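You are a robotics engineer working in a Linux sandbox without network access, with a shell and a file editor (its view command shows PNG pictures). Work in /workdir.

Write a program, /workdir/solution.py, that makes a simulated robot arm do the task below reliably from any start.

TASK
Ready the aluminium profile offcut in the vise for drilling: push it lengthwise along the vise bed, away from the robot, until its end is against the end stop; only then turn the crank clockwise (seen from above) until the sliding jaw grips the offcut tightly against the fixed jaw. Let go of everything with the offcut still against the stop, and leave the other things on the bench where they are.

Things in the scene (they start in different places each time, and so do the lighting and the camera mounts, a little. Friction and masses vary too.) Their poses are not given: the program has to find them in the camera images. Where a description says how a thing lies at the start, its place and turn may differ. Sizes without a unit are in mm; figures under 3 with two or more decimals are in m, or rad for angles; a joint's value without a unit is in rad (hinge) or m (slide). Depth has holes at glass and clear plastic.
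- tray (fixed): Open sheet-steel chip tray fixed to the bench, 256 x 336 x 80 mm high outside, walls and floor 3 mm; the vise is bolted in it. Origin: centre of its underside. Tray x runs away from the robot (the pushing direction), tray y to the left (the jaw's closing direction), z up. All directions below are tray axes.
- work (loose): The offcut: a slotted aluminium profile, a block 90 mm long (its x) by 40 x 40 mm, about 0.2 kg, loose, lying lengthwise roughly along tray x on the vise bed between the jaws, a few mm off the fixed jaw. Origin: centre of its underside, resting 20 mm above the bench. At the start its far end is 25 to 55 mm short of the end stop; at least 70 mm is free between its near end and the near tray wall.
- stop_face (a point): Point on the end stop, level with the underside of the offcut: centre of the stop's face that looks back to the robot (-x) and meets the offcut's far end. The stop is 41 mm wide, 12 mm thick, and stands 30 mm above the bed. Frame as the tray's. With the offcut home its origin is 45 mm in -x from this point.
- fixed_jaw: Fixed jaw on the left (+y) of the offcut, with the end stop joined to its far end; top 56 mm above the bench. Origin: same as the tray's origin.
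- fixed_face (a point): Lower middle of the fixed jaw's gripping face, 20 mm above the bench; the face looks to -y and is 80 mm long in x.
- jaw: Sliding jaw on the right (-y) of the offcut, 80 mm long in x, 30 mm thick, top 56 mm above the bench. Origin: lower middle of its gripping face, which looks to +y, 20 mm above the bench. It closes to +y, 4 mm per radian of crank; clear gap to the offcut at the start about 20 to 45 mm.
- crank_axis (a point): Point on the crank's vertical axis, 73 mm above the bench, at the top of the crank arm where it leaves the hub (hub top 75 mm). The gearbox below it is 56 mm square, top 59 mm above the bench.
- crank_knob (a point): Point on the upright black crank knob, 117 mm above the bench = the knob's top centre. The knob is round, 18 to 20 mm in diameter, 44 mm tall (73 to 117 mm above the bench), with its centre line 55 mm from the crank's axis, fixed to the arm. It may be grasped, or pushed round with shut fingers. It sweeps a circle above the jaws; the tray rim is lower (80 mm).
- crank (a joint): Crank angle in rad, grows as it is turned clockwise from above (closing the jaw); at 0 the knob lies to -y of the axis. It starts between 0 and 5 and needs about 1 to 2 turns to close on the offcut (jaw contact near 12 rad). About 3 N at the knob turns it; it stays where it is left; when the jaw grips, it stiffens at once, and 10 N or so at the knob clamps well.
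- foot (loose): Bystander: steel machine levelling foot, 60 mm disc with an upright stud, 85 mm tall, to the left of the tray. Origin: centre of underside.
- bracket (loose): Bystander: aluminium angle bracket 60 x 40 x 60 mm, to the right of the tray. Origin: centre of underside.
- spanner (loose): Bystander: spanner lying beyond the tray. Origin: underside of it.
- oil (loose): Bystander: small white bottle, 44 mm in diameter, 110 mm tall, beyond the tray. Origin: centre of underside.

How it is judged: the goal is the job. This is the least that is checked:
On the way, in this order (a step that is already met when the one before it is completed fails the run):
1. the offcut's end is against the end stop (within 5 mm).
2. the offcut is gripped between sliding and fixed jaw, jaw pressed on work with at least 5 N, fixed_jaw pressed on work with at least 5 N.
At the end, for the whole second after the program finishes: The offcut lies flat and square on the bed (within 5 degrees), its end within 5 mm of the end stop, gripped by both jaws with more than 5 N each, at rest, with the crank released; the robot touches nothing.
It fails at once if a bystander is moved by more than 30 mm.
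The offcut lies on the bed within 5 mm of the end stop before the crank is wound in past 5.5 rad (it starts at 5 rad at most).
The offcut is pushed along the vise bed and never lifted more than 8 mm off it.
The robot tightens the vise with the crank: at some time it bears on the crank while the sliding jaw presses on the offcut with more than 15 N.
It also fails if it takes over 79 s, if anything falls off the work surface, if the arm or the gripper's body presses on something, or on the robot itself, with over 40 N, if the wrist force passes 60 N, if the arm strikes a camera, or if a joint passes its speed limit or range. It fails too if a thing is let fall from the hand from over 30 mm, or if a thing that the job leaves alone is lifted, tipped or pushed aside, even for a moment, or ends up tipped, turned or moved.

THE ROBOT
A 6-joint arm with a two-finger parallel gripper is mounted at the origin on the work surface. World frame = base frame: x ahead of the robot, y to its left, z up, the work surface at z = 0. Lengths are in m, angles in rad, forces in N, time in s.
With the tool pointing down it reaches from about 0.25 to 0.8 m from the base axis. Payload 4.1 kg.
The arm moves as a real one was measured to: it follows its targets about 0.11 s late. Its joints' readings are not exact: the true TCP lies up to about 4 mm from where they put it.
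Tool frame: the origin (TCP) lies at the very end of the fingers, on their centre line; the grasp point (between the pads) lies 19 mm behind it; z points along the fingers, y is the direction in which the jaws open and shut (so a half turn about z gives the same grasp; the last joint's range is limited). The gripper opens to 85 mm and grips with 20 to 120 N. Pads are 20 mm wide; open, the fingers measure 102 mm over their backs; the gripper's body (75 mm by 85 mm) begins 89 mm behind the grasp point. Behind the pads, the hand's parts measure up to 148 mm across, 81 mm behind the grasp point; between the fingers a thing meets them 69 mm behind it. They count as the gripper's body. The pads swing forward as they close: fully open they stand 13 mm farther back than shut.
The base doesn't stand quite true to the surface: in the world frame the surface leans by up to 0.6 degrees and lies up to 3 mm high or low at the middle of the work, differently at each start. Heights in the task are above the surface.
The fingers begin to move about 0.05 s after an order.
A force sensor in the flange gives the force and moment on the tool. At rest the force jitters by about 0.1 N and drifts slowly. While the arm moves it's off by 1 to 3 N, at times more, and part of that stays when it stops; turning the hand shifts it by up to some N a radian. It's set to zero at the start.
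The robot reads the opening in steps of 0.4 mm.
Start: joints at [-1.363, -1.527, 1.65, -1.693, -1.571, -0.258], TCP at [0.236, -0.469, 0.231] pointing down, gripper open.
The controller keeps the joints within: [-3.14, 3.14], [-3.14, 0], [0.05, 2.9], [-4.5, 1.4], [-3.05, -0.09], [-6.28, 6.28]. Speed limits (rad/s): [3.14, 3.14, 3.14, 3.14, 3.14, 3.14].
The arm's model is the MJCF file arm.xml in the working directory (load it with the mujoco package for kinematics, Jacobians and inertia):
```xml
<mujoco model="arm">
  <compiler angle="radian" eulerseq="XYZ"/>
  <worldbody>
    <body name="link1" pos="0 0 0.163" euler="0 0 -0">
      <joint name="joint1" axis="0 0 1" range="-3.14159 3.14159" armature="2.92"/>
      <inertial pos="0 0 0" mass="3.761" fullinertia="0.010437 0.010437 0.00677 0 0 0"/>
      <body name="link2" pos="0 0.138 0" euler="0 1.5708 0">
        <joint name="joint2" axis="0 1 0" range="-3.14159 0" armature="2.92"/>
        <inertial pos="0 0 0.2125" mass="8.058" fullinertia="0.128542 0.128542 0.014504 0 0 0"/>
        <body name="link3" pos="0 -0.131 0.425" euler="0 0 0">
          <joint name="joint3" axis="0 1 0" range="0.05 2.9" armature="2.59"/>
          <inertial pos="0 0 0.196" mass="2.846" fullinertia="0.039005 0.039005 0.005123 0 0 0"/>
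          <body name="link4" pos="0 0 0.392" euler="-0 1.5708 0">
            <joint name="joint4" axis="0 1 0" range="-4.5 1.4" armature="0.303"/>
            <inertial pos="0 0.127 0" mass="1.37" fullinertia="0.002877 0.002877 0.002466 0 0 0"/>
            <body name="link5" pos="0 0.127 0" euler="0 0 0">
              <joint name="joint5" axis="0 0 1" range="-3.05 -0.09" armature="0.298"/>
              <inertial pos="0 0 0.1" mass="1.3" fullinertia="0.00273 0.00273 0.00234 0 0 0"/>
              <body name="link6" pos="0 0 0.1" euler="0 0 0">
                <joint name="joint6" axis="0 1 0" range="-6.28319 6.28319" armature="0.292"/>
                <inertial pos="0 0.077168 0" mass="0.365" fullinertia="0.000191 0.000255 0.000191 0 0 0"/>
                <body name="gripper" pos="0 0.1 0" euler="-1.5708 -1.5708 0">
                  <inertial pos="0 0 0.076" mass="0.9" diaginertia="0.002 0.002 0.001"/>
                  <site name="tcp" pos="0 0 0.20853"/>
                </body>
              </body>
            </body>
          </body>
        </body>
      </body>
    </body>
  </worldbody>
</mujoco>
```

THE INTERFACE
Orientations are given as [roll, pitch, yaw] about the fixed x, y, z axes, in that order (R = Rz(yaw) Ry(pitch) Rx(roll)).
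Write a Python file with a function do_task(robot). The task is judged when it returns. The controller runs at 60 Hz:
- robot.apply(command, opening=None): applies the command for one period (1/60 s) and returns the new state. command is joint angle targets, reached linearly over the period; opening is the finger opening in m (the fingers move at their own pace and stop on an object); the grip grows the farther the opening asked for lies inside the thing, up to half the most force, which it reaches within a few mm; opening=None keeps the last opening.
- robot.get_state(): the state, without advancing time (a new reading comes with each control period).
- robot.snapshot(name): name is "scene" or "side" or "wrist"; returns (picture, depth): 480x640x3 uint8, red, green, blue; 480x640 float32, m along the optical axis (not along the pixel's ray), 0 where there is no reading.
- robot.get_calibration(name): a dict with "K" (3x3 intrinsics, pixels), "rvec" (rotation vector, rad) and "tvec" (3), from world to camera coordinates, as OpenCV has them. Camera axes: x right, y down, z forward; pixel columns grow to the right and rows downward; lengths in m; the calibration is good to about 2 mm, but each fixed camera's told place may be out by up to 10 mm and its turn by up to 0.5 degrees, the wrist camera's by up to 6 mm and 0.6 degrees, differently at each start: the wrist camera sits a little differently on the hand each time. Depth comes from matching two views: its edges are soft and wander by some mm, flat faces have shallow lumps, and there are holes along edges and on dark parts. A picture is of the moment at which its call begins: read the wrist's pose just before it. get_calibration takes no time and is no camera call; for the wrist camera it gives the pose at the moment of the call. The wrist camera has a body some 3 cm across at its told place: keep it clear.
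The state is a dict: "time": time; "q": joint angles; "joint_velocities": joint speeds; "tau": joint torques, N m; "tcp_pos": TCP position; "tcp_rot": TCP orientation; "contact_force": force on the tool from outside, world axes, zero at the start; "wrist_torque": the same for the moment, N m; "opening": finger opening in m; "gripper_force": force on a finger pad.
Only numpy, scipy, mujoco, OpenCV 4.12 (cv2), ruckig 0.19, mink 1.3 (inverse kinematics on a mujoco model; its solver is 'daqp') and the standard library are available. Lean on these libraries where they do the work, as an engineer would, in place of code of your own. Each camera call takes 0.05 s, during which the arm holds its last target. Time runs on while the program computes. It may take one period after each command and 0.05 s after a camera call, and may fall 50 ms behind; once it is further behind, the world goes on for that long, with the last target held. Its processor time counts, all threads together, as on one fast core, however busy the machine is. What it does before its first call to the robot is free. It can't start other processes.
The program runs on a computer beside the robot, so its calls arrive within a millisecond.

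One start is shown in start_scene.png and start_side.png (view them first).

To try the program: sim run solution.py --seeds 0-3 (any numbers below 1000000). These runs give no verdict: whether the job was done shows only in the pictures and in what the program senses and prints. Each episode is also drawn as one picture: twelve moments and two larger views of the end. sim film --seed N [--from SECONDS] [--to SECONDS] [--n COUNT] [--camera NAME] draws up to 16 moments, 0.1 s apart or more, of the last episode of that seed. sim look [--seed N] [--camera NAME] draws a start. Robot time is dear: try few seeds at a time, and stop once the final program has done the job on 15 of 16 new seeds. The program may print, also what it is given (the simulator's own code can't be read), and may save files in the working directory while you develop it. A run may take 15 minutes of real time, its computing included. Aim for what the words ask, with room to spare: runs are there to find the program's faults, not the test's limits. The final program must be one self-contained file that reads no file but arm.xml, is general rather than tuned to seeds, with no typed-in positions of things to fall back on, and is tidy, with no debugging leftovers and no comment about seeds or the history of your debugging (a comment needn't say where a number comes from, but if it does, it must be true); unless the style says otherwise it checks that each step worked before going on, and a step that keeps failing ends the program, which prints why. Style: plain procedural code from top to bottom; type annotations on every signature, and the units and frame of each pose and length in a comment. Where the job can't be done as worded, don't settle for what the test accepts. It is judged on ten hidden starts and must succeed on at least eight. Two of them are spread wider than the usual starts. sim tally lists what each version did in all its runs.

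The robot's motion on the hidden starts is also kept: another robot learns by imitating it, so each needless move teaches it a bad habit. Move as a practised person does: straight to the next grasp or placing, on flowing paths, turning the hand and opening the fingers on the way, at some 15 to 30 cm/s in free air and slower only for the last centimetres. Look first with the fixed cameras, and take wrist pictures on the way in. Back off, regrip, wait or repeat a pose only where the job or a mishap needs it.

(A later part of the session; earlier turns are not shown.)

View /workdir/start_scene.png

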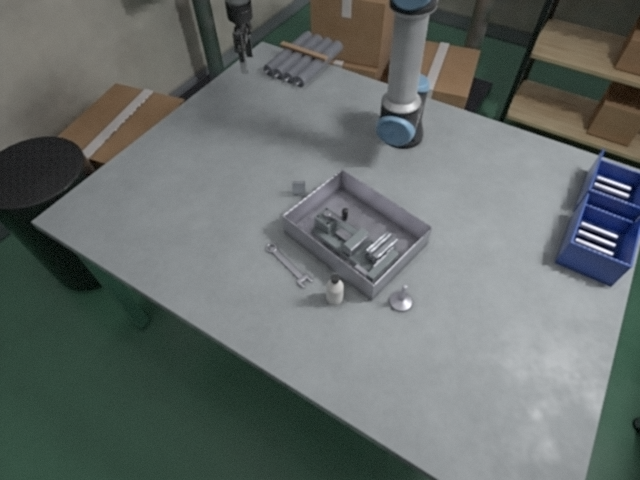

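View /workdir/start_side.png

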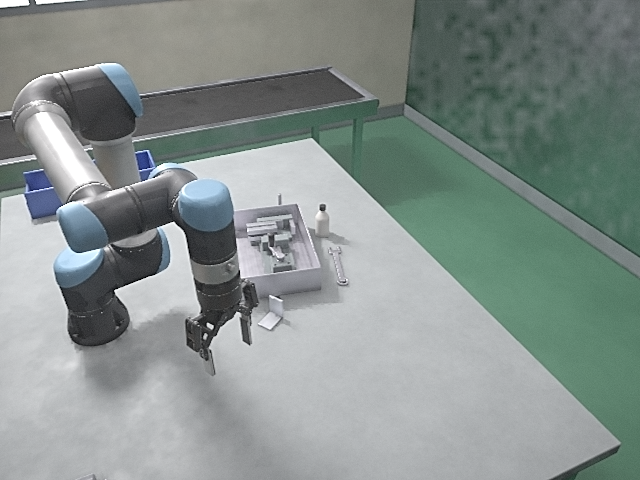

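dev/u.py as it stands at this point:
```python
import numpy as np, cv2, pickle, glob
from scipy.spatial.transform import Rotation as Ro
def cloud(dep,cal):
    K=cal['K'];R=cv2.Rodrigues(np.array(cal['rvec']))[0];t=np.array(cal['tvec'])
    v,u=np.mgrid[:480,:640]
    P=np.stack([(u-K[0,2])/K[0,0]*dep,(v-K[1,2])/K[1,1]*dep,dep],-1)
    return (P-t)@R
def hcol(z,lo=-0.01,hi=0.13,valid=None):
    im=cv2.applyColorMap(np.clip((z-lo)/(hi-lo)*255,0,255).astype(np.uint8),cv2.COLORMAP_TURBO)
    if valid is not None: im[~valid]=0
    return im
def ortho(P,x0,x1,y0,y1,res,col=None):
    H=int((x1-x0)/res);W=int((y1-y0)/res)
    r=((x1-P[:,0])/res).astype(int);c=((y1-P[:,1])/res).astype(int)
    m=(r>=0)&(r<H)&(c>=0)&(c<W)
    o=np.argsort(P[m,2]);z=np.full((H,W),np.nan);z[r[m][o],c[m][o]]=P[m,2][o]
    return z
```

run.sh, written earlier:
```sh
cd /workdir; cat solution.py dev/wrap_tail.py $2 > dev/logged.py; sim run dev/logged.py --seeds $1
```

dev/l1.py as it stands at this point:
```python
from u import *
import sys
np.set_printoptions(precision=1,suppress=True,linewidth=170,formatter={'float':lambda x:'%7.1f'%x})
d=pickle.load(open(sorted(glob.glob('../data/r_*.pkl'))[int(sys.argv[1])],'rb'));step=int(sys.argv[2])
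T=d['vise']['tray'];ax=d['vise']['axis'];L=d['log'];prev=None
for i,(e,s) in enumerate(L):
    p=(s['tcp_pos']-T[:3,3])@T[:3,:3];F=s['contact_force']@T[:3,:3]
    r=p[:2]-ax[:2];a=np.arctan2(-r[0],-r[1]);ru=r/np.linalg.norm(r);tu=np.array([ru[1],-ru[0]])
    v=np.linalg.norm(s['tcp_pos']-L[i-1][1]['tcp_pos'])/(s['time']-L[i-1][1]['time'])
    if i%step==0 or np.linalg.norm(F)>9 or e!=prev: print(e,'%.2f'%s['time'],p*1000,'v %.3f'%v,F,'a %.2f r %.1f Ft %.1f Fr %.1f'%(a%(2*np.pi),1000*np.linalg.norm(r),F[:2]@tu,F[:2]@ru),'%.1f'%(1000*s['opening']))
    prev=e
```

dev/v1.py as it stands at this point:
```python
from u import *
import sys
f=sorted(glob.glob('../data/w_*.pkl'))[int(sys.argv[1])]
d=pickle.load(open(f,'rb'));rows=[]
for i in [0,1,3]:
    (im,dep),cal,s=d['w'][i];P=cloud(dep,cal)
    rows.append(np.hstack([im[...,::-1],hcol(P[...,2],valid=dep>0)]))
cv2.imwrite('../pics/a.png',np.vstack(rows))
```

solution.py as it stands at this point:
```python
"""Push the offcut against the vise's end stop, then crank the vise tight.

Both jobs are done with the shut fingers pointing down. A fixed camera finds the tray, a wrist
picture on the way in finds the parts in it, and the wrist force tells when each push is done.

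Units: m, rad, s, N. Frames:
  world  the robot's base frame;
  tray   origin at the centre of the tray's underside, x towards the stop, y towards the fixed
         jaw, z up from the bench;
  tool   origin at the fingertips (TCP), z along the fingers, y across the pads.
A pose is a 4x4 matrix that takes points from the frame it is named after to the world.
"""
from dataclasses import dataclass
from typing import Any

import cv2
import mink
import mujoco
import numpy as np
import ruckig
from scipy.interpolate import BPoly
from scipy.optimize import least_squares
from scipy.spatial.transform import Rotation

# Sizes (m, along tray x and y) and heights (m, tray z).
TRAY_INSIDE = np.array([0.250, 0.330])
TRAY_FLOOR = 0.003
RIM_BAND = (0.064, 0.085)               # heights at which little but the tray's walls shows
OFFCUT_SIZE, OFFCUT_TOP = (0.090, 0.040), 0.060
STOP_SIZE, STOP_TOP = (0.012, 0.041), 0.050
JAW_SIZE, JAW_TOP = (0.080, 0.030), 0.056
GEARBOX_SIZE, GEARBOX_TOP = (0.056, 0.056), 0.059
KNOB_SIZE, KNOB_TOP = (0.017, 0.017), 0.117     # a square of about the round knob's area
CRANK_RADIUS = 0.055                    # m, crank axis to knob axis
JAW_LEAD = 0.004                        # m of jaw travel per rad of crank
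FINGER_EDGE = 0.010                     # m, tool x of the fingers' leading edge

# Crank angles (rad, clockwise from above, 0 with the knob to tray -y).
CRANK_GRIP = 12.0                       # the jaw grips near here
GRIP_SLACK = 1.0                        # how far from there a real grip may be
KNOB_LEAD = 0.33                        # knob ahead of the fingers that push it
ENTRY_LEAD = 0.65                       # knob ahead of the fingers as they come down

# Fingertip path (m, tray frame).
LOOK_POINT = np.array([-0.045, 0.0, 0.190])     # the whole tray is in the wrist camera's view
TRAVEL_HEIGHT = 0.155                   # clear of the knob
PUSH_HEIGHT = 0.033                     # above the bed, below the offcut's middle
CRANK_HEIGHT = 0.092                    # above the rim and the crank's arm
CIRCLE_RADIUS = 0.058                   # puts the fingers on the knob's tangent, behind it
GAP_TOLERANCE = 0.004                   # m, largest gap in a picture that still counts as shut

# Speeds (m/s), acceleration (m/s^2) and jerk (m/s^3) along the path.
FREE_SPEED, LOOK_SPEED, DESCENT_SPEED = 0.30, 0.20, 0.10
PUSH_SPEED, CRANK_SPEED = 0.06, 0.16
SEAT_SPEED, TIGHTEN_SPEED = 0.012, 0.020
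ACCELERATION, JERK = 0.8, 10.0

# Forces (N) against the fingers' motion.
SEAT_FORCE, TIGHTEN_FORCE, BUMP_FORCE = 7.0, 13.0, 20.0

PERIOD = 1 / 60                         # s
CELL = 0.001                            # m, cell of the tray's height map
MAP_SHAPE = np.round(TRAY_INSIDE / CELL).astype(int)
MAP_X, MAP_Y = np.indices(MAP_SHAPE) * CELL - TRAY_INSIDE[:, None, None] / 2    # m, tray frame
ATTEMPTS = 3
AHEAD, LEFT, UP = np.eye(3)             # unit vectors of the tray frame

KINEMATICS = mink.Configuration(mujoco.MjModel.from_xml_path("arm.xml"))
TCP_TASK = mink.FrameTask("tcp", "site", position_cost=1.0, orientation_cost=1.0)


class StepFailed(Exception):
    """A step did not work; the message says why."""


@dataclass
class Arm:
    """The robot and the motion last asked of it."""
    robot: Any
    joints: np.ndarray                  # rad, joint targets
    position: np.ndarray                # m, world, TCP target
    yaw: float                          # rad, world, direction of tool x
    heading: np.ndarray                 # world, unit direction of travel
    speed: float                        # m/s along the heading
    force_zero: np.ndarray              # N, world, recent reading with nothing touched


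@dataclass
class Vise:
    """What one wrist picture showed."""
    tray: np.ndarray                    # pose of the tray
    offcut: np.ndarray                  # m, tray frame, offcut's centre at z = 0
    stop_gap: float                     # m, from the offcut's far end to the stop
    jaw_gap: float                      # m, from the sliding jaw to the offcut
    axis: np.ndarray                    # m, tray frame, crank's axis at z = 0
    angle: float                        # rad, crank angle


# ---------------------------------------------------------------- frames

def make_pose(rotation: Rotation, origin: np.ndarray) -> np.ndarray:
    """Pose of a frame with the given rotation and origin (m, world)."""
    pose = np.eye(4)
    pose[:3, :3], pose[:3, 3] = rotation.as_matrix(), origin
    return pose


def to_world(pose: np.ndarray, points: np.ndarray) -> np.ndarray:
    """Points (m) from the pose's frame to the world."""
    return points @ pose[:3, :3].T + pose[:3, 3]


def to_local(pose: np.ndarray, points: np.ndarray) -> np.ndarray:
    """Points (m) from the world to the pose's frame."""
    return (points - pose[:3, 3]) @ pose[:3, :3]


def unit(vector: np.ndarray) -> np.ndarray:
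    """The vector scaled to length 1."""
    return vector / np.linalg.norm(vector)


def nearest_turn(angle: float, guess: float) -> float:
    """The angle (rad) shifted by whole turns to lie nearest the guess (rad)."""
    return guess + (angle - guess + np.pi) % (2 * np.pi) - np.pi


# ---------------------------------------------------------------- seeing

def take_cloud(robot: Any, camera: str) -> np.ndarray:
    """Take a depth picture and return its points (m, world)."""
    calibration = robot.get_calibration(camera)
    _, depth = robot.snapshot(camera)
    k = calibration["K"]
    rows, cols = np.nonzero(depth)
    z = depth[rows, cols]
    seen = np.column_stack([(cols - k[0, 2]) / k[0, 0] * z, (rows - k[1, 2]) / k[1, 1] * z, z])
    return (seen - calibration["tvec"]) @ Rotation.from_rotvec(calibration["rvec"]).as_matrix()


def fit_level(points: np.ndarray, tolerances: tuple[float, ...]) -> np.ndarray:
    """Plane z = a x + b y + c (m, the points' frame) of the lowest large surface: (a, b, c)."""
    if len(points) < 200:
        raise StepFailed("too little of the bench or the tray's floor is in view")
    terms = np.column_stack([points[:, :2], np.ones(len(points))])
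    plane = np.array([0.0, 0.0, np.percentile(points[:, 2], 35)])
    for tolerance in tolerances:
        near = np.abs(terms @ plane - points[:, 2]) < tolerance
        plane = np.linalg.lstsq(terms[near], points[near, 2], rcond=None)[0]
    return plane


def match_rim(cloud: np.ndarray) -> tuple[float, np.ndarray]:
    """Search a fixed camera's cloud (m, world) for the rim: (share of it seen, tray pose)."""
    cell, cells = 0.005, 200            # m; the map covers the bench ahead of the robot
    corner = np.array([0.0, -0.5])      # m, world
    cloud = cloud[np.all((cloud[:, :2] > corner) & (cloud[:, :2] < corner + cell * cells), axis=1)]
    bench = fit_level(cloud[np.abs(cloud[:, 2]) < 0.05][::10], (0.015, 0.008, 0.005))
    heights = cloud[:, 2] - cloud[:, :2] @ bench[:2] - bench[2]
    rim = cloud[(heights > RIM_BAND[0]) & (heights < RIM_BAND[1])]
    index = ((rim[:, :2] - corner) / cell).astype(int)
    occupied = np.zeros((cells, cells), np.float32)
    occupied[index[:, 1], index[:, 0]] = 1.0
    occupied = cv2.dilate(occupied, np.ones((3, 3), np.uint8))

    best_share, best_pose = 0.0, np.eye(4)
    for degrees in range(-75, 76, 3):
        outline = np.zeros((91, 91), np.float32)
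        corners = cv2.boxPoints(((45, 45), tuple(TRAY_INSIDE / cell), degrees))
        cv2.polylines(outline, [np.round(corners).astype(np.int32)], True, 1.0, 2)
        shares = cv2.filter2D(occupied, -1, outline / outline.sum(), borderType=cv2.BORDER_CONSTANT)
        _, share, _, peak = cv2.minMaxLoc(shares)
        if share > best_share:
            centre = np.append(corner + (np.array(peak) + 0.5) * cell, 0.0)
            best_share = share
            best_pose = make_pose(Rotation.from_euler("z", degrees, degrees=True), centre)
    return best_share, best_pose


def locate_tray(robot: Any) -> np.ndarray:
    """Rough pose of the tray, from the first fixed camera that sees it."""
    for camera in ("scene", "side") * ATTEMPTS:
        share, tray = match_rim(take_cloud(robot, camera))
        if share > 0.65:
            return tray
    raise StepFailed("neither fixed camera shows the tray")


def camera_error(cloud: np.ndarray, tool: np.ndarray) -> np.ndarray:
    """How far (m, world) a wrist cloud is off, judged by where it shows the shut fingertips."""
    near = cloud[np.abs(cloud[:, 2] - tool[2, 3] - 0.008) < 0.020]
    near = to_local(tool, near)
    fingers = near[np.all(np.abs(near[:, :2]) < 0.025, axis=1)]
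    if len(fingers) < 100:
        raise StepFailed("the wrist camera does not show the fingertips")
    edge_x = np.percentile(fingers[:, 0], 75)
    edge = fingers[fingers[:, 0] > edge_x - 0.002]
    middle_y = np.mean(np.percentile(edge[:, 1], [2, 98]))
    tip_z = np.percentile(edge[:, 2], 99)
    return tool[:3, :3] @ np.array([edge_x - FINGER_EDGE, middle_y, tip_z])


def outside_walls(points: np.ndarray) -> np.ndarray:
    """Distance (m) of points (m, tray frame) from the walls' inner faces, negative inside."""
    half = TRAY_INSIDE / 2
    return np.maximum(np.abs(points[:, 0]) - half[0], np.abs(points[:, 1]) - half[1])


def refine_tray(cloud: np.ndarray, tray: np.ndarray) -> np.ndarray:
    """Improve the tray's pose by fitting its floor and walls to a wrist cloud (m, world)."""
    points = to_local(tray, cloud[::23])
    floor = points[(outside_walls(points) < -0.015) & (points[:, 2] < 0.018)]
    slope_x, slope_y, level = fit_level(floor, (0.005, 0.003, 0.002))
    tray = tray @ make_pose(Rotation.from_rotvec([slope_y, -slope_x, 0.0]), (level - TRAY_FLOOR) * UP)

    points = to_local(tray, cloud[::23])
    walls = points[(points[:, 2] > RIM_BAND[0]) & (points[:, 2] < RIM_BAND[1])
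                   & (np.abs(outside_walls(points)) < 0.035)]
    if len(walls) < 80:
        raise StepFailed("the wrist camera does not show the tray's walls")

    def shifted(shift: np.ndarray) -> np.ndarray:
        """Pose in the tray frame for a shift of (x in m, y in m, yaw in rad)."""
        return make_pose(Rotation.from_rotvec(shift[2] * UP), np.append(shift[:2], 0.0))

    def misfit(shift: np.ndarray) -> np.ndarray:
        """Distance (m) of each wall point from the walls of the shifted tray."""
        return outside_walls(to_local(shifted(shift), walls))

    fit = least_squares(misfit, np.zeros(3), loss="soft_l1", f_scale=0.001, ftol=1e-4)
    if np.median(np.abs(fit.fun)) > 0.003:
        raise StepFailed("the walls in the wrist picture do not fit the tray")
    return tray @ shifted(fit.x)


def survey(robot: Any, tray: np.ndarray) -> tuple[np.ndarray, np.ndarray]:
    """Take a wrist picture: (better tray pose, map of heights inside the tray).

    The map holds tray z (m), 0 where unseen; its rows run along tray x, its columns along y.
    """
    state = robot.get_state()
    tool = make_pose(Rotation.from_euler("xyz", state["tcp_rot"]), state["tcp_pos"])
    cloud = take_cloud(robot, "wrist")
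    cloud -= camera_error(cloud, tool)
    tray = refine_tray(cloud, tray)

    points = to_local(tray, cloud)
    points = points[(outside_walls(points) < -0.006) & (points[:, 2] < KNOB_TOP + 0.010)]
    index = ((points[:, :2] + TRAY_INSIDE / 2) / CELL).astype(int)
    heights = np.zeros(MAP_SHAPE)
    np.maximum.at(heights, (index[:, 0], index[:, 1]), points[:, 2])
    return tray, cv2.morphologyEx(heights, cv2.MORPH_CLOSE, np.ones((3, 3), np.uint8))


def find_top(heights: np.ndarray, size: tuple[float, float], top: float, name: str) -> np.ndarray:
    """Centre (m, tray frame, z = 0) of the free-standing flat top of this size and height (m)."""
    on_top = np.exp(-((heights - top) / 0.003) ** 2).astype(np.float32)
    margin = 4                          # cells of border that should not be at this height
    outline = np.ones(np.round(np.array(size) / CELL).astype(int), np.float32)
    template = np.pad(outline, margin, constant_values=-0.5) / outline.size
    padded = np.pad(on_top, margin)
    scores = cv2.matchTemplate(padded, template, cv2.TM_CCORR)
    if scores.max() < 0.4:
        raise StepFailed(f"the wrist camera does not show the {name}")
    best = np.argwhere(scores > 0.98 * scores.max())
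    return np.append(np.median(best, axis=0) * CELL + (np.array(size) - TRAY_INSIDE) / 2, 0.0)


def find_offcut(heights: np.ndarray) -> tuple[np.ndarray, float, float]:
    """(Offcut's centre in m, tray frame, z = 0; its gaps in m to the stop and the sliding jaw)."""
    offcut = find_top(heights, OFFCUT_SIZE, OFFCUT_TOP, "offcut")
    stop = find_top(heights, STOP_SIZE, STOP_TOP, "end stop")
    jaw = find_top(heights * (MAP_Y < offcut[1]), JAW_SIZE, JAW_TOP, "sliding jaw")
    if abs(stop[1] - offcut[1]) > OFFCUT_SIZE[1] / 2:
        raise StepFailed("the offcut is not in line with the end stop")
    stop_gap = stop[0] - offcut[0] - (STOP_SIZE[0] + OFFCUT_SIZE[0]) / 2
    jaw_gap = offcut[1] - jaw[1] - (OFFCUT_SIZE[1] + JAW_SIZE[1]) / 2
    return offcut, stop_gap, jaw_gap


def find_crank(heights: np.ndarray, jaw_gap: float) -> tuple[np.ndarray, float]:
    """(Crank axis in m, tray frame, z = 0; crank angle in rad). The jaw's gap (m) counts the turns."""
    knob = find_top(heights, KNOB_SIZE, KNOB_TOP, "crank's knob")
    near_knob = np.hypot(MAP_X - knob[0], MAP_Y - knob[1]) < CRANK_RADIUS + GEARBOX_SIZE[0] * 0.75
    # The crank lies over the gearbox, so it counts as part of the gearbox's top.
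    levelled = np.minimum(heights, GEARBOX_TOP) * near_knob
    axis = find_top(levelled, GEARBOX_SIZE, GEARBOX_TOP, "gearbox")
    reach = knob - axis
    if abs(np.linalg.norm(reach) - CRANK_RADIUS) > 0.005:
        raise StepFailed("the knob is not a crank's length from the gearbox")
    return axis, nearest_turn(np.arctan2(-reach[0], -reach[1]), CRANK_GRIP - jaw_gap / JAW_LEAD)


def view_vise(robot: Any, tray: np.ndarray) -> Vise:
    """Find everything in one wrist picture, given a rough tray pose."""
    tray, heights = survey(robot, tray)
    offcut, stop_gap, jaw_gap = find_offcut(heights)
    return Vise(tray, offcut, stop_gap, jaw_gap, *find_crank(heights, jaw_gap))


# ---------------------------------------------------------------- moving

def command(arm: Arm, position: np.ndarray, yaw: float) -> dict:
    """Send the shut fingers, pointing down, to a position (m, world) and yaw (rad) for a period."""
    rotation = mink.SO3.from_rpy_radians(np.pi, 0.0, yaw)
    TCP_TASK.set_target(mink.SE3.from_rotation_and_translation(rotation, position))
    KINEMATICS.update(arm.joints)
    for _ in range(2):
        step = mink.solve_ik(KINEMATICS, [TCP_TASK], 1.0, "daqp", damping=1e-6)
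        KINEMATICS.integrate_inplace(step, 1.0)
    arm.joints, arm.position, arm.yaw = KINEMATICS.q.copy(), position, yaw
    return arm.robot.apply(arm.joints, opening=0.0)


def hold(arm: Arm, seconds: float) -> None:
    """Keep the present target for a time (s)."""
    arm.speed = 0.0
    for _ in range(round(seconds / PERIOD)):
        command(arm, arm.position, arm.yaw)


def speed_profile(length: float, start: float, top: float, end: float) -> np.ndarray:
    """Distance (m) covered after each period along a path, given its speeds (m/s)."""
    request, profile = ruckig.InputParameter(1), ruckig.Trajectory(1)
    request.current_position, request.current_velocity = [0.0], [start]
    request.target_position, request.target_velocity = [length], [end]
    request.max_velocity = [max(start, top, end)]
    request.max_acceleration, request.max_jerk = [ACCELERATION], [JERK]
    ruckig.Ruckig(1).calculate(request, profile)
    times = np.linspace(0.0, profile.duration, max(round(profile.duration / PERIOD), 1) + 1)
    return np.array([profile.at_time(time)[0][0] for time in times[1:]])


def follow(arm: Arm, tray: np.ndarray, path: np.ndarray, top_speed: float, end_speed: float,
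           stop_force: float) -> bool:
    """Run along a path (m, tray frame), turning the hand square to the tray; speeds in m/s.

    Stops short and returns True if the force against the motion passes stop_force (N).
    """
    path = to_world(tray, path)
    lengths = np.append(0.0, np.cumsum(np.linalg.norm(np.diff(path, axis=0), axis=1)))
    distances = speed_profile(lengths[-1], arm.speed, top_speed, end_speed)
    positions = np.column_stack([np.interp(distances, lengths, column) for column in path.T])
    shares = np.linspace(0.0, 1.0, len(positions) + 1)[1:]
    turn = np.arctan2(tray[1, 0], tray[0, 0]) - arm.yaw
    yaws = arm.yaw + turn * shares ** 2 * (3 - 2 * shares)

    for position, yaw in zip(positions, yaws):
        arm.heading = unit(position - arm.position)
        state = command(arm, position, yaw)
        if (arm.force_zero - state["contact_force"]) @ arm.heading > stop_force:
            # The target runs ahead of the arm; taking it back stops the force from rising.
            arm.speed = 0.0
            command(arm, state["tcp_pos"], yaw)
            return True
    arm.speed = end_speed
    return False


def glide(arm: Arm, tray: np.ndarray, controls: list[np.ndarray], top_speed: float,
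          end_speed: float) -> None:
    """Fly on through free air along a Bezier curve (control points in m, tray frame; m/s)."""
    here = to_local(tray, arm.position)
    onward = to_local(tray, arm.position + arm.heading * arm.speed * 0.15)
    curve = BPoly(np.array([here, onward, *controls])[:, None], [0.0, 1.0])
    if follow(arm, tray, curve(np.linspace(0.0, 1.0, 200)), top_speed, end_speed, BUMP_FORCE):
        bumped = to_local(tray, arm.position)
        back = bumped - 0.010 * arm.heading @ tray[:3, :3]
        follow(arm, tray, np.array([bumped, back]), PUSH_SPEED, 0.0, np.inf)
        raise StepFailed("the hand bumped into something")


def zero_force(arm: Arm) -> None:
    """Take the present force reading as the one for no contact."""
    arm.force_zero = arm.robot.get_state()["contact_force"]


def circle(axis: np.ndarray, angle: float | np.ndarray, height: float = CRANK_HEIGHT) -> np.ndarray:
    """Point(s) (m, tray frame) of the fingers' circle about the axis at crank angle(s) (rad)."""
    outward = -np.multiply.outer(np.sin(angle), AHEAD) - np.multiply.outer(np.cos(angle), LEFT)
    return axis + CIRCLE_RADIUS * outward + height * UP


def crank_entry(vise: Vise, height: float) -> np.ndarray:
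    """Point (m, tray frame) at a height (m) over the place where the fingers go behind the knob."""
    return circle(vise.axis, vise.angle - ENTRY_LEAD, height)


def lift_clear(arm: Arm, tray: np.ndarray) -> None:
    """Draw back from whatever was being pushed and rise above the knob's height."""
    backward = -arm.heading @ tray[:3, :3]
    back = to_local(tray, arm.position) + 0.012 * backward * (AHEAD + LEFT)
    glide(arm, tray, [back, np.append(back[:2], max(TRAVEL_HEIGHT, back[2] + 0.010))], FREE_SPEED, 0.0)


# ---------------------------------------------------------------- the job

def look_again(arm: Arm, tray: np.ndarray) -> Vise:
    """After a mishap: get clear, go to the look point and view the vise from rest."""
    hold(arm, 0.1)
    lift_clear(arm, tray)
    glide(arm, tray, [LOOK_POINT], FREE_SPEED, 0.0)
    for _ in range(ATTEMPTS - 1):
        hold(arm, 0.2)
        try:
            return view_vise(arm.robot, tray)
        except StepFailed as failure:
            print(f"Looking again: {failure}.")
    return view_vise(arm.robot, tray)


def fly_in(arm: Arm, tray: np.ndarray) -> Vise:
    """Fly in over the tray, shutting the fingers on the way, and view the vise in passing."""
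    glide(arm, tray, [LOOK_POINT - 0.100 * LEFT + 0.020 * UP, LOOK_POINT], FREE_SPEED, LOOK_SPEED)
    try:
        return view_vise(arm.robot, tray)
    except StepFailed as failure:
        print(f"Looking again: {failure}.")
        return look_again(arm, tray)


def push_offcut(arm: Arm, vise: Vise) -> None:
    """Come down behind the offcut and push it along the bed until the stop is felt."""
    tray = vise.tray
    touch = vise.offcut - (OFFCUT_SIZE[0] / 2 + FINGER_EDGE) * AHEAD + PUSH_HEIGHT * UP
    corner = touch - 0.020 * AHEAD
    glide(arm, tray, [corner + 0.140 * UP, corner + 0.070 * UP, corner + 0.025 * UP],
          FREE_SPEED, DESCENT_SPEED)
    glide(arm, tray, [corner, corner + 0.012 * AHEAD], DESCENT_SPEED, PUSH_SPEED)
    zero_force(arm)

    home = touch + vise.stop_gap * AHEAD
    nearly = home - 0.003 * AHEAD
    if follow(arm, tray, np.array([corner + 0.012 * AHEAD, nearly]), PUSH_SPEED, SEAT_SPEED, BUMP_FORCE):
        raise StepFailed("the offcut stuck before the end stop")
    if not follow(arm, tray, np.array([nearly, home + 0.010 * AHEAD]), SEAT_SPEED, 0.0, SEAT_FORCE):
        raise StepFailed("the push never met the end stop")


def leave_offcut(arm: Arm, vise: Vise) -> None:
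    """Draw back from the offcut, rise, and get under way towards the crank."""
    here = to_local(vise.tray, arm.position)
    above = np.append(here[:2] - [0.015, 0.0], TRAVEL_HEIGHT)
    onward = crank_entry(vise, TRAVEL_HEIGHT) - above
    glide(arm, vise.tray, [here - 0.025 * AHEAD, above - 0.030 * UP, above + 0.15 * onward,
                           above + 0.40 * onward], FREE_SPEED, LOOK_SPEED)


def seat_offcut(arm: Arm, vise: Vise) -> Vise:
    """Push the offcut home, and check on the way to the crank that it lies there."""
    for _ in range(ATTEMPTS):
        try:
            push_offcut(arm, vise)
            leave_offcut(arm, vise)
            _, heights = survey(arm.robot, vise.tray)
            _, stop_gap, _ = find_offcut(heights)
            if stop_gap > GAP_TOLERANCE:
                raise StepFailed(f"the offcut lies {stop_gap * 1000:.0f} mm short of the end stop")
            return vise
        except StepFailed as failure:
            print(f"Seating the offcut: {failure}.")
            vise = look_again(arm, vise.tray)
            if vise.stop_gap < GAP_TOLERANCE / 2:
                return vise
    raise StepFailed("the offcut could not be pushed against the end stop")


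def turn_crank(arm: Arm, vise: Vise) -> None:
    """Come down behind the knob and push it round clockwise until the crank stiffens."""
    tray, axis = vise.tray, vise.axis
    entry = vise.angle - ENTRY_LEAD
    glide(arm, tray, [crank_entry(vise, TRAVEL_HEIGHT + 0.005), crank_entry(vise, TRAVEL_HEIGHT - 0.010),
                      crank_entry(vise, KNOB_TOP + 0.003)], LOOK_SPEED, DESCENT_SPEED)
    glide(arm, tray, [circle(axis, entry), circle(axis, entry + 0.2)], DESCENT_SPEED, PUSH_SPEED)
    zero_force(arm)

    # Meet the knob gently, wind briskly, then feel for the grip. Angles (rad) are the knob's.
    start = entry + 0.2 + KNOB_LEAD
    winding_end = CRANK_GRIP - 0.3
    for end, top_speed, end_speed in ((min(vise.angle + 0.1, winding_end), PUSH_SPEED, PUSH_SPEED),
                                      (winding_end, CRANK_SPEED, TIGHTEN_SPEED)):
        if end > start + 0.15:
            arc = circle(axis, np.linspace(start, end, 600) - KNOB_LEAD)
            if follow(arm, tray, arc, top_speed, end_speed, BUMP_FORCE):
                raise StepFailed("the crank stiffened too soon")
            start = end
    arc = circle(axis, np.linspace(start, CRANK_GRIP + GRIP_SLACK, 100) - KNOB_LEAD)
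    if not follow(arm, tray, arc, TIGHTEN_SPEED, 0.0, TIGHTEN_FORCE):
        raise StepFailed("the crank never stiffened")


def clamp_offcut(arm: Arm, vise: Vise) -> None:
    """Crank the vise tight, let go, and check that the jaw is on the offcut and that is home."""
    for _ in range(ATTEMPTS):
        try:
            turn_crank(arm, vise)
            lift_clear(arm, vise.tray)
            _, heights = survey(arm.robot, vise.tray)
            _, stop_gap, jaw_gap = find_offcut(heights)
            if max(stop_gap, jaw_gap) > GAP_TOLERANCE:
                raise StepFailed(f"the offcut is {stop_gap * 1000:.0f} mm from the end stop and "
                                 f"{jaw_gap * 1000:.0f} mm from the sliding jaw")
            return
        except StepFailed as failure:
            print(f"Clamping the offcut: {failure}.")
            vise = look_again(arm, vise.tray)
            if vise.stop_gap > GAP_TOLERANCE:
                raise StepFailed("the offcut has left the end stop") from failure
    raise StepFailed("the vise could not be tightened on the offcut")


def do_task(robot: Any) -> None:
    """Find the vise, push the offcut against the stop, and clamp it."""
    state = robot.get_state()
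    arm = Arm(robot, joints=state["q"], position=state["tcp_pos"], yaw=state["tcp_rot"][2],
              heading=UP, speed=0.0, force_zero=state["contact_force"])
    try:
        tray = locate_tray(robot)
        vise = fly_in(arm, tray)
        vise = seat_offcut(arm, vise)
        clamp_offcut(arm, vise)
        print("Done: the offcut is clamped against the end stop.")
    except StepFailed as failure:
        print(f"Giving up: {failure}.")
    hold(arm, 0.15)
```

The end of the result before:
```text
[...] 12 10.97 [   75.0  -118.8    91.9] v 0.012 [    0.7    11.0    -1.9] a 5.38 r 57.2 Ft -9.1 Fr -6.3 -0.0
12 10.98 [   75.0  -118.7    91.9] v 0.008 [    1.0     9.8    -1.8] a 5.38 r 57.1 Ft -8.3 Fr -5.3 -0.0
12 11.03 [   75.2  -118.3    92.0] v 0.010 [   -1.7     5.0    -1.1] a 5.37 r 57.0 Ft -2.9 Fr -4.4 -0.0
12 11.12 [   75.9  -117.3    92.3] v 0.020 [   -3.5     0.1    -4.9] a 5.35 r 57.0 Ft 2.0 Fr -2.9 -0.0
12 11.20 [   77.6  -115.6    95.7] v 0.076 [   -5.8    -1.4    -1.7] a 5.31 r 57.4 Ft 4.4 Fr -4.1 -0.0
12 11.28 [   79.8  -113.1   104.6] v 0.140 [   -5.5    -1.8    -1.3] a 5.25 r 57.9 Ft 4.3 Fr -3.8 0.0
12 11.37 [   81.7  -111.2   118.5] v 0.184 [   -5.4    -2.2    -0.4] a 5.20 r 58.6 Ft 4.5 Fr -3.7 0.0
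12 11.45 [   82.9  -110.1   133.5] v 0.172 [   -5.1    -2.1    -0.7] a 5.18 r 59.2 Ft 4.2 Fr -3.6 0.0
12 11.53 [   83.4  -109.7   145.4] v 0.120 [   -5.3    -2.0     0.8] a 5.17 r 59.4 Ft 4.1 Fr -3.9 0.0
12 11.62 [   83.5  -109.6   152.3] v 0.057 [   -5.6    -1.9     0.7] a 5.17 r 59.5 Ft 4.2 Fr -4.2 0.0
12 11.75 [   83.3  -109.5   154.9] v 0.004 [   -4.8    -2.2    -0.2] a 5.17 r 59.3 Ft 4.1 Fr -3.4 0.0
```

```bash
cd /workdir; python - <<'E'
s=open('solution.py').read()
s=s.replace("[back, np.append(back[:2], max(TRAVEL_HEIGHT, back[2] + 0.010))], FREE_SPEED, 0.0)","[back, back, above], FREE_SPEED, 0.0)")
s=s.replace("""* (AHEAD + LEFT)
""","""* (AHEAD + LEFT)
    above = np.append(back[:2], max(TRAVEL_HEIGHT, back[2] + 0.010))
""")
s=s.replace("CIRCLE_RADIUS = 0.058                   # puts the fingers on the knob's tangent, behind it","CIRCLE_RADIUS = 0.062                   # a little outside the knob's, or friction wedges the fingers")
open('solution.py','w').write(s)
E
cat > dev/q.py <<'E'
import os,sys;os.chdir('/workdir');sys.path.insert(0,'.')
import numpy as np, solution as S
from scipy.optimize import brentq
h=np.array([10,6.7])
def pt(a,r):return r*np.array([-np.sin(a),-np.cos(a)])
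for R in [57,59,61,62,63,65]:
  for err in [0,3]:
    dev=[];lead=[];lost=0
    for e in np.arange(0,6.28,.785):
      for a in np.arange(0,6.28,.05):
        f=pt(a,R)+pt(e,err)
        g=lambda k:np.linalg.norm(np.maximum(abs(pt(k,55)-f)-h,0))-9
        ks=np.linspace(a+.7,a-.1,81);v=[g(k) for k in ks];i=np.argmax(np.array(v)<0)
        if i==0:lost+=1;continue
        k=brentq(g,ks[i],ks[i-1]);d=pt(k,55)-f;n=np.sign(d)*np.maximum(abs(d)-h,0)/9
        dev.append(np.degrees(np.arctan2(n@pt(k,1),n@pt(k+np.pi/2,1))));lead.append(k-a)
    print(R,err,'outward dev %.0f..%.0f lead %.2f..%.2f lost %d'%(min(dev),max(dev),min(lead),max(lead),lost))
# clearances with a lagging arm
class F:
    def __init__(s,p):s.p=p.copy();s.t=[]
    def get_state(s):return dict(contact_force=np.zeros(3),tcp_pos=s.p)
def cmd(arm,p,y):
    r=arm.robot;r.p=r.p+(p-r.p)*(1-np.exp(-1/60/.11));r.t.append(r.p);arm.position=p;return r.get_state()
S.command=cmd
def box(P,lo,hi):
    P=np.array(P);flo=P-[.011,.007,0];fhi=P+[.011,.007,.04]
    return np.linalg.norm(np.maximum(np.maximum(lo-fhi,flo-hi),0),axis=1).min()*1000
for ang in np.arange(0,5.6,.5):
    ax=np.array([.03,-.085,0]);v=S.Vise(np.eye(4),np.array([0,.095,0]),.045,.03,ax,ang)
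    p=np.array([-.011,.095,.033]);r=F(p);arm=S.Arm(r,None,p,0,S.AHEAD,0.,np.zeros(3))
    S.leave_offcut(arm,v);n0=len(r.t);z=S.zero_force;n=[]
    S.zero_force=lambda a:n.append(len(r.t))
    try:S.turn_crank(arm,v)
    except S.StepFailed:pass
    S.zero_force=z;P=np.array(r.t[:n[0]]);k=ax[:2]+pt(ang,.055)
    dxy=np.linalg.norm(np.maximum(abs(P[:,:2]-k)-h/1000,0),axis=1)-.01;d=np.hypot(np.maximum(dxy,0),np.maximum(P[:,2]-.117,0))
    jy=.078-(12-ang)*.004
    print(ang,'knob %.1f'%(1000*d[P[:,2]>.105].min()),'end %.1f'%(1000*d[-1]),'jaw %.1f'%box(P,np.array([-.01,jy-.03,0]),np.array([.07,jy,.056])),'look',np.round(r.t[n0-1],3))
E
python dev/q.py
```

```text
57 0 outward dev -28..35 lead 0.28..0.38 lost 0
57 3 outward dev -37..43 lead 0.22..0.43 lost 0
59 0 outward dev -35..29 lead 0.27..0.36 lost 0
59 3 outward dev -44..38 lead 0.21..0.42 lost 0
61 0 outward dev -41..22 lead 0.25..0.35 lost 0
61 3 outward dev -52..32 lead 0.19..0.40 lost 0
62 0 outward dev -45..19 lead 0.24..0.34 lost 0
62 3 outward dev -56..29 lead 0.18..0.40 lost 0
63 0 outward dev -48..15 lead 0.23..0.33 lost 0
63 3 outward dev -60..26 lead 0.17..0.39 lost 0
65 0 outward dev -57..8 lead 0.20..0.31 lost 0
65 3 outward dev -70..19 lead 0.13..0.37 lost 0
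0.0 knob 15.9 end 11.6 jaw 54.4 look [0.003 0.024 0.149]
0.5 knob 14.6 end 9.8 jaw 52.2 look [-0.006  0.02   0.149]
1.0 knob 14.6 end 10.6 jaw 50.3 look [-0.015  0.022  0.148]
1.5 knob 18.3 end 14.5 jaw 48.8 look [-0.023  0.028  0.147]
2.0 knob 17.6 end 12.8 jaw 47.3 look [-0.027  0.038  0.146]
2.5 knob 14.4 end 9.7 jaw 45.8 look [-0.027  0.049  0.144]
3.0 knob 15.3 end 11.1 jaw 44.2 look [-0.023  0.058  0.143]
3.5 knob 15.8 end 10.6 jaw 42.5 look [-0.016  0.063  0.142]
4.0 knob 15.1 end 10.3 jaw 40.5 look [-0.007  0.063  0.143]
4.5 knob 18.2 end 14.0 jaw 38.3 look [0.001 0.058 0.144]
5.0 knob 19.8 end 14.4 jaw 36.0 look [0.007 0.049 0.146]
5.5 knob 15.7 end 10.4 jaw 33.5 look [0.009 0.038 0.147]
```

```bash
cd /workdir; sed -i 's/^KNOB_LEAD = 0.33 /KNOB_LEAD = 0.30 /' solution.py; cat > dev/retouch.py <<'E'
_c=clamp_offcut
def clamp_offcut(arm,vise):
    _c(arm,vise);hold(arm,3.)
    vise.angle=11.9
    turn_crank(arm,vise);lift_clear(arm,vise.tray)
E
sh dev/run.sh 1-2 dev/retouch.py; cat > dev/l2.py <<'E'
from u import *
import sys
for f in sorted(glob.glob('../data/r_*.pkl'))[-int(sys.argv[1]):]:
    d=pickle.load(open(f,'rb'));T=d['vise']['tray'];ax=d['vise']['axis'];L=d['log']
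    e=np.array([x[0] for x in L]);P=(np.array([x[1]['tcp_pos'] for x in L])-T[:3,3])@T[:3,:3];F=np.array([x[1]['contact_force'] for x in L])@T[:3,:3];t=np.array([x[1]['time'] for x in L])
    r=P[:,:2]-ax[:2];a=np.arctan2(-r[:,0],-r[:,1])%(2*np.pi)+2*np.pi+.3
    out=[];z=np.zeros(3)
    for k,(tr,path,arg) in enumerate(d['ev'],1):
        m=np.nonzero(e==k)[0]
        if arg[2]==20 and arg[0]==.06:z=F[m[0]-1]
        G=F[m]-z;n=np.linalg.norm(G,axis=1)
        if arg[0]==.012:out.append('seat x %.1f y %.1f F %.1f T %.2f'%(P[m[-1],0]*1e3,P[m[-1],1]*1e3,np.linalg.norm(F[m[-1]+1]-z),t[m[-1]]-t[m[0]]))
        elif arg[0]==.16:out.append('wind max %.1f med %.1f'%(n.max(),np.median(n)))
        elif arg[0]==.02:
            ft=-(G[:,0]*-np.cos(a[m])+G[:,1]*np.sin(a[m]))
            out.append('grip a(6N) %.3f a_end %.3f Ft %.1f |F| %.1f T %.2f'%(a[m][np.nonzero(ft<6)[0][-1]],a[m[-1]],ft[-1],n[-1],t[m[-1]]-t[m[0]]))
            if len(sys.argv)>2:print(np.round(np.c_[a[m],ft][-24::2].T,3))
        elif arg[0]==.3 and k>2 and len(m)>30:out.append('liftFz %.1f'%G[:30,2].min())
    print(f[-10:],' | '.join(out))
E
cd dev; python l2.py 2 v
```

```text
seed 1: ran (19.02 s, 0.14 s of it while the program computed)
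  peaks (forces smoothed over 0.04 s; joint_speed as a share of its limit): {'wrist_N': 14.93, 'joint_speed': 0.23}
  printed:
      offcut [ 1.5 94. ] stop gap 42.5 jaw gap 33.0
    tray [ 0.589  0.121 -0.001] yaw 9 axis [ 0.0295 -0.0835  0.    ] angle 2.43
      offcut [45.5 94. ] stop gap -1.5 jaw gap 32.5
      offcut [44.  99.5] stop gap 0.0 jaw gap 0.5
    Done: the offcut is clamped against the end stop.
    /workdir/data/r_1799214156698.pkl
seed 2: ran (17.14 s, 0.07 s of it while the program computed)
  peaks (forces smoothed over 0.04 s; joint_speed as a share of its limit): {'wrist_N': 15.69, 'joint_speed': 0.27}
  printed:
      offcut [ 7.5 95.5] stop gap 36.5 jaw gap 26.5
    tray [ 0.429 -0.117 -0.005] yaw -18 axis [ 0.0305 -0.084   0.    ] angle 4.45
      offcut [44.5 97. ] stop gap -0.5 jaw gap 27.0
      offcut [ 44.5 100. ] stop gap 0.5 jaw gap 1.0
    Done: the offcut is clamped against the end stop.
    /workdir/data/r_1799214153805.pkl
seed 1 drawn, picture: /workdir/pics/film_15_1.png
seed 2 drawn, picture: /workdir/pics/film_15_2.png
2 run
[[11.882 11.893 11.904 11.913 11.922 11.931 11.94  11.95  11.958 11.967
  11.976 11.985]
 [ 3.233  3.373  2.969  4.378  5.564  7.098  7.72   8.715 10.323 11.108
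  12.326 13.516]]
[[11.659 11.694 11.728 11.762 11.795 11.827 11.86  11.892 11.924 11.949
  11.975 12.001]
 [ 0.502  0.331  0.737  0.296  0.054  0.122  0.181  0.4    7.001  8.685
  11.701 15.359]]
153805.pkl seat x -11.6 y 95.5 F 17.4 T 0.32 | liftFz -0.6 | wind max 6.2 med 4.5 | grip a(6N) 11.922 a_end 11.989 Ft 14.5 |F| 14.6 T 1.05 | liftFz -4.0 | grip a(6N) 11.908 a_end 12.014 Ft 16.8 |F| 17.1 T 0.38 | liftFz -4.8
[[11.875 11.886 11.896 11.907 11.918 11.927 11.935 11.943 11.951 11.959
  11.967 11.975]
 [ 3.056  3.094  2.869  2.946  4.035  5.32   6.173  6.968  8.591 10.154
  11.15  12.272]]
[[11.658 11.693 11.728 11.762 11.795 11.827 11.86  11.892 11.924 11.95
  11.973 11.997]
 [ 0.07   0.655  0.338  0.57  -0.021  0.458  1.056  0.554  0.315  8.932
  11.901 15.697]]
156698.pkl seat x -10.5 y 94.0 F 18.7 T 0.42 | liftFz -0.9 | wind max 6.6 med 4.4 | grip a(6N) 11.931 a_end 11.979 Ft 13.1 |F| 14.0 T 1.03 | liftFz -2.0 | grip a(6N) 11.924 a_end 11.997 Ft 15.7 |F| 16.8 T 0.37 | liftFz -2.8
```

```bash
cd /workdir; python - <<'E'
s=open('solution.py').read()
def rep(a,b):
    global s
    assert a in s,a
    s=s.replace(a,b)
rep("[max(start, top, end)]","[top]")
rep('''        bumped = to_local(tray, arm.position)
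        back = bumped - 0.010 * arm.heading @ tray[:3, :3]
        follow(arm, tray, np.array([bumped, back]), PUSH_SPEED, 0.0, np.inf)
''','')
rep('''    """Rough pose of the tray, from the first fixed camera that sees it."""
    for camera in ("scene", "side") * ATTEMPTS:
        share, tray = match_rim(take_cloud(robot, camera))
        if share > 0.65:
            return tray
    raise StepFailed("neither fixed camera shows the tray")
''','''    """Rough pose of the tray, from the first fixed camera that sees most of its rim."""
    for camera in ("scene", "side") * ATTEMPTS:
        share, tray = match_rim(take_cloud(robot, camera))
        if share > 0.7:
            return tray
    raise StepFailed("neither fixed camera shows the tray")
''')
rep("RIM_BAND = (0.064, 0.085) ","RIM_BAND = (0.060, 0.090) ")
rep("SEAT_FORCE, TIGHTEN_FORCE, BUMP_FORCE = 7.0,","SEAT_FORCE, TIGHTEN_FORCE, BUMP_FORCE = 6.0,")
rep("if scores.max() < 0.4:","if scores.max() < 0.3:")
open('solution.py','w').write(s)
E
cat > dev/p2.py <<'E'
import os,sys,time;os.chdir('/workdir');sys.path.insert(0,'.')
import pickle,glob,numpy as np,solution as S,cv2
from scipy.spatial.transform import Rotation as Ro
cv2.setNumThreads(1);np.set_printoptions(precision=1,suppress=True,linewidth=170)
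class R:
    def __init__(s,x):s.x=x
    def get_state(s):return s.x[2]
    def get_calibration(s,n):return s.x[1]
    def snapshot(s,n):return s.x[0]
rng=np.random.default_rng(0)
for band in [(.064,.085),(.06,.09),(.05,.09)]:
    S.RIM_BAND,old=band,S.RIM_BAND;o=[]
    for f in sorted(glob.glob('data/w_*.pkl')):
        d=pickle.load(open(f,'rb'))
        for n in ['scene','side']:
            sh,tr=S.match_rim(S.take_cloud(R(d[n]),n));o.append('%.2f(%d,%d,%d)'%(sh,tr[0,3]*1e3,tr[1,3]*1e3,round(np.degrees(np.arctan2(tr[1,0],tr[0,0])))))
    print(band,*o);S.RIM_BAND=old
for f in sorted(glob.glob('data/r_*.pkl'))[-int(sys.argv[1]):]:
    d=pickle.load(open(f,'rb'));w=[x for n,x in d['snaps'] if n=='wrist'][0];v=d['vise']
    for holes in [0,.2,.35]:
        E=[];fail=[]
        for i in range(12):
            a=rng.uniform(0,6.3);G=v['tray']@S.make_pose(Ro.from_euler('z',rng.uniform(-.07,.07)),.028*np.array([np.cos(a),np.sin(a),0]));G[2]=[0,0,1,0];G[:2,2]=0
            dep=w[0][1].copy();nz=cv2.GaussianBlur(rng.normal(size=dep.shape),(0,0),2.5);dark=cv2.blur(w[0][0].mean(2),(3,3))<75
            if holes:dep[(nz<np.quantile(nz,holes))&dark]=0
            try:
                u=S.view_vise(R(((None,dep),w[1],w[2])),G)
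                E.append(np.r_[(S.to_world(u.tray,u.axis)-S.to_world(v['tray'],v['axis']))*1e3,(S.to_world(u.tray,u.offcut)-S.to_world(v['tray'],v['offcut']))[:2]*1e3,(u.angle-v['angle'])*55])
            except S.StepFailed as e:fail.append(str(e))
        print(holes,np.abs(E).max(0) if E else None,fail)
E
OPENBLAS_NUM_THREADS=1 python dev/p2.py 3; cd dev; python l1.py -1 2 | awk '$1==12' | head -16
```

```text
(0.064, 0.085) 0.98(537,-42,0) 0.84(542,-37,-3) 0.79(592,117,12) 0.99(592,122,9) 0.91(592,57,0) 0.93(592,62,0) 1.00(422,-107,-18) 0.46(482,-117,-18) 0.98(432,72,-9) 0.38(532,57,-15) 1.00(552,22,-18) 0.51(547,27,-18)
(0.06, 0.09) 0.99(532,-42,0) 0.87(542,-37,-3) 0.80(592,117,9) 1.00(592,117,9) 0.99(587,57,0) 0.98(592,62,0) 1.00(422,-112,-18) 0.51(437,-107,-18) 0.99(432,72,-9) 0.42(537,72,-15) 1.00(547,17,-18) 0.60(552,32,-18)
(0.05, 0.09) 1.00(532,-42,0) 0.88(542,-42,-3) 0.81(587,117,9) 1.00(592,117,9) 1.00(587,57,0) 1.00(592,57,0) 1.00(422,-112,-18) 0.69(437,-107,-18) 1.00(427,72,-9) 0.51(427,87,-12) 1.00(547,17,-18) 0.82(552,32,-18)
0 [0.  0.4 0.1 0.  0.1 0. ] []
0.2 [0.1 0.4 0.1 0.1 0.1 1. ] []
0.35 [0.1 0.5 0.1 0.1 0.2 1.5] []
0 [  0.5   0.2   0.    0.6   0.5 409.8] []
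0.2 [  0.5   0.3   0.2   0.6   0.3 409.8] []
0.35 [  0.5   0.1   0.1   0.1   0.3 409.8] []
0 [  0.4   0.5   0.1   0.5   0.1 521.3] []
0.2 [  0.4   0.5   0.1   0.5   0.2 522. ] []
0.35 [  0.4   0.6   0.1   0.5   0.2 521.6] []
12 12.01 [   76.9  -122.4    92.0] v 0.012 [    9.4    15.3    -1.5] a 5.40 r 61.3 Ft -17.8 Fr -2.4 -0.0
12 12.03 [   76.9  -122.2    92.0] v 0.008 [    9.3    14.5    -1.6] a 5.40 r 61.2 Ft -17.1 Fr -2.0 -0.0
12 12.04 [   77.0  -122.1    92.0] v 0.010 [    8.3    12.9    -1.0] a 5.39 r 61.2 Ft -15.2 Fr -1.7 -0.0
12 12.06 [   77.1  -121.9    92.0] v 0.011 [    6.6    11.2    -0.6] a 5.39 r 61.2 Ft -12.8 Fr -1.9 -0.0
12 12.07 [   77.2  -121.8    92.0] v 0.011 [    6.8    10.6    -1.3] a 5.39 r 61.2 Ft -12.6 Fr -1.3 -0.0
12 12.09 [   77.3  -121.6    92.0] v 0.013 [    6.8     9.8    -1.1] a 5.39 r 61.2 Ft -11.9 Fr -0.7 -0.0
12 12.11 [   77.5  -121.4    92.0] v 0.015 [    6.1     9.0    -1.4] a 5.38 r 61.2 Ft -10.8 Fr -0.8 -0.0
12 12.12 [   77.7  -121.2    92.1] v 0.017 [    6.0     8.3    -1.5] a 5.38 r 61.2 Ft -10.2 Fr -0.4 -0.0
12 12.14 [   77.9  -121.0    92.1] v 0.021 [    4.9     7.8    -1.5] a 5.37 r 61.2 Ft -9.2 Fr -0.9 -0.0
12 12.18 [   78.6  -120.3    92.2] v 0.033 [    3.3     5.5    -2.2] a 5.36 r 61.3 Ft -6.4 Fr -0.7 -0.0
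12 12.21 [   79.5  -119.3    92.6] v 0.047 [    1.8     3.5    -0.6] a 5.33 r 61.5 Ft -3.9 Fr -0.6 -0.0
12 12.24 [   80.7  -118.0    93.9] v 0.071 [    1.8     3.8    -0.9] a 5.31 r 61.7 Ft -4.2 Fr -0.6 -0.0
12 12.28 [   81.8  -116.7    96.3] v 0.097 [    2.1     4.2    -1.7] a 5.28 r 62.0 Ft -4.7 Fr -0.5 0.0
12 12.31 [   82.9  -115.5   100.0] v 0.127 [    2.6     4.0    -1.6] a 5.25 r 62.2 Ft -4.7 Fr 0.2 0.0
12 12.34 [   83.7  -114.7   104.7] v 0.154 [    2.8     3.4    -1.6] a 5.23 r 62.5 Ft -4.3 Fr 0.7 0.0
12 12.38 [   84.3  -114.1   110.4] v 0.177 [    1.8     3.5    -1.2] a 5.22 r 62.7 Ft -4.0 Fr -0.1 0.0
```

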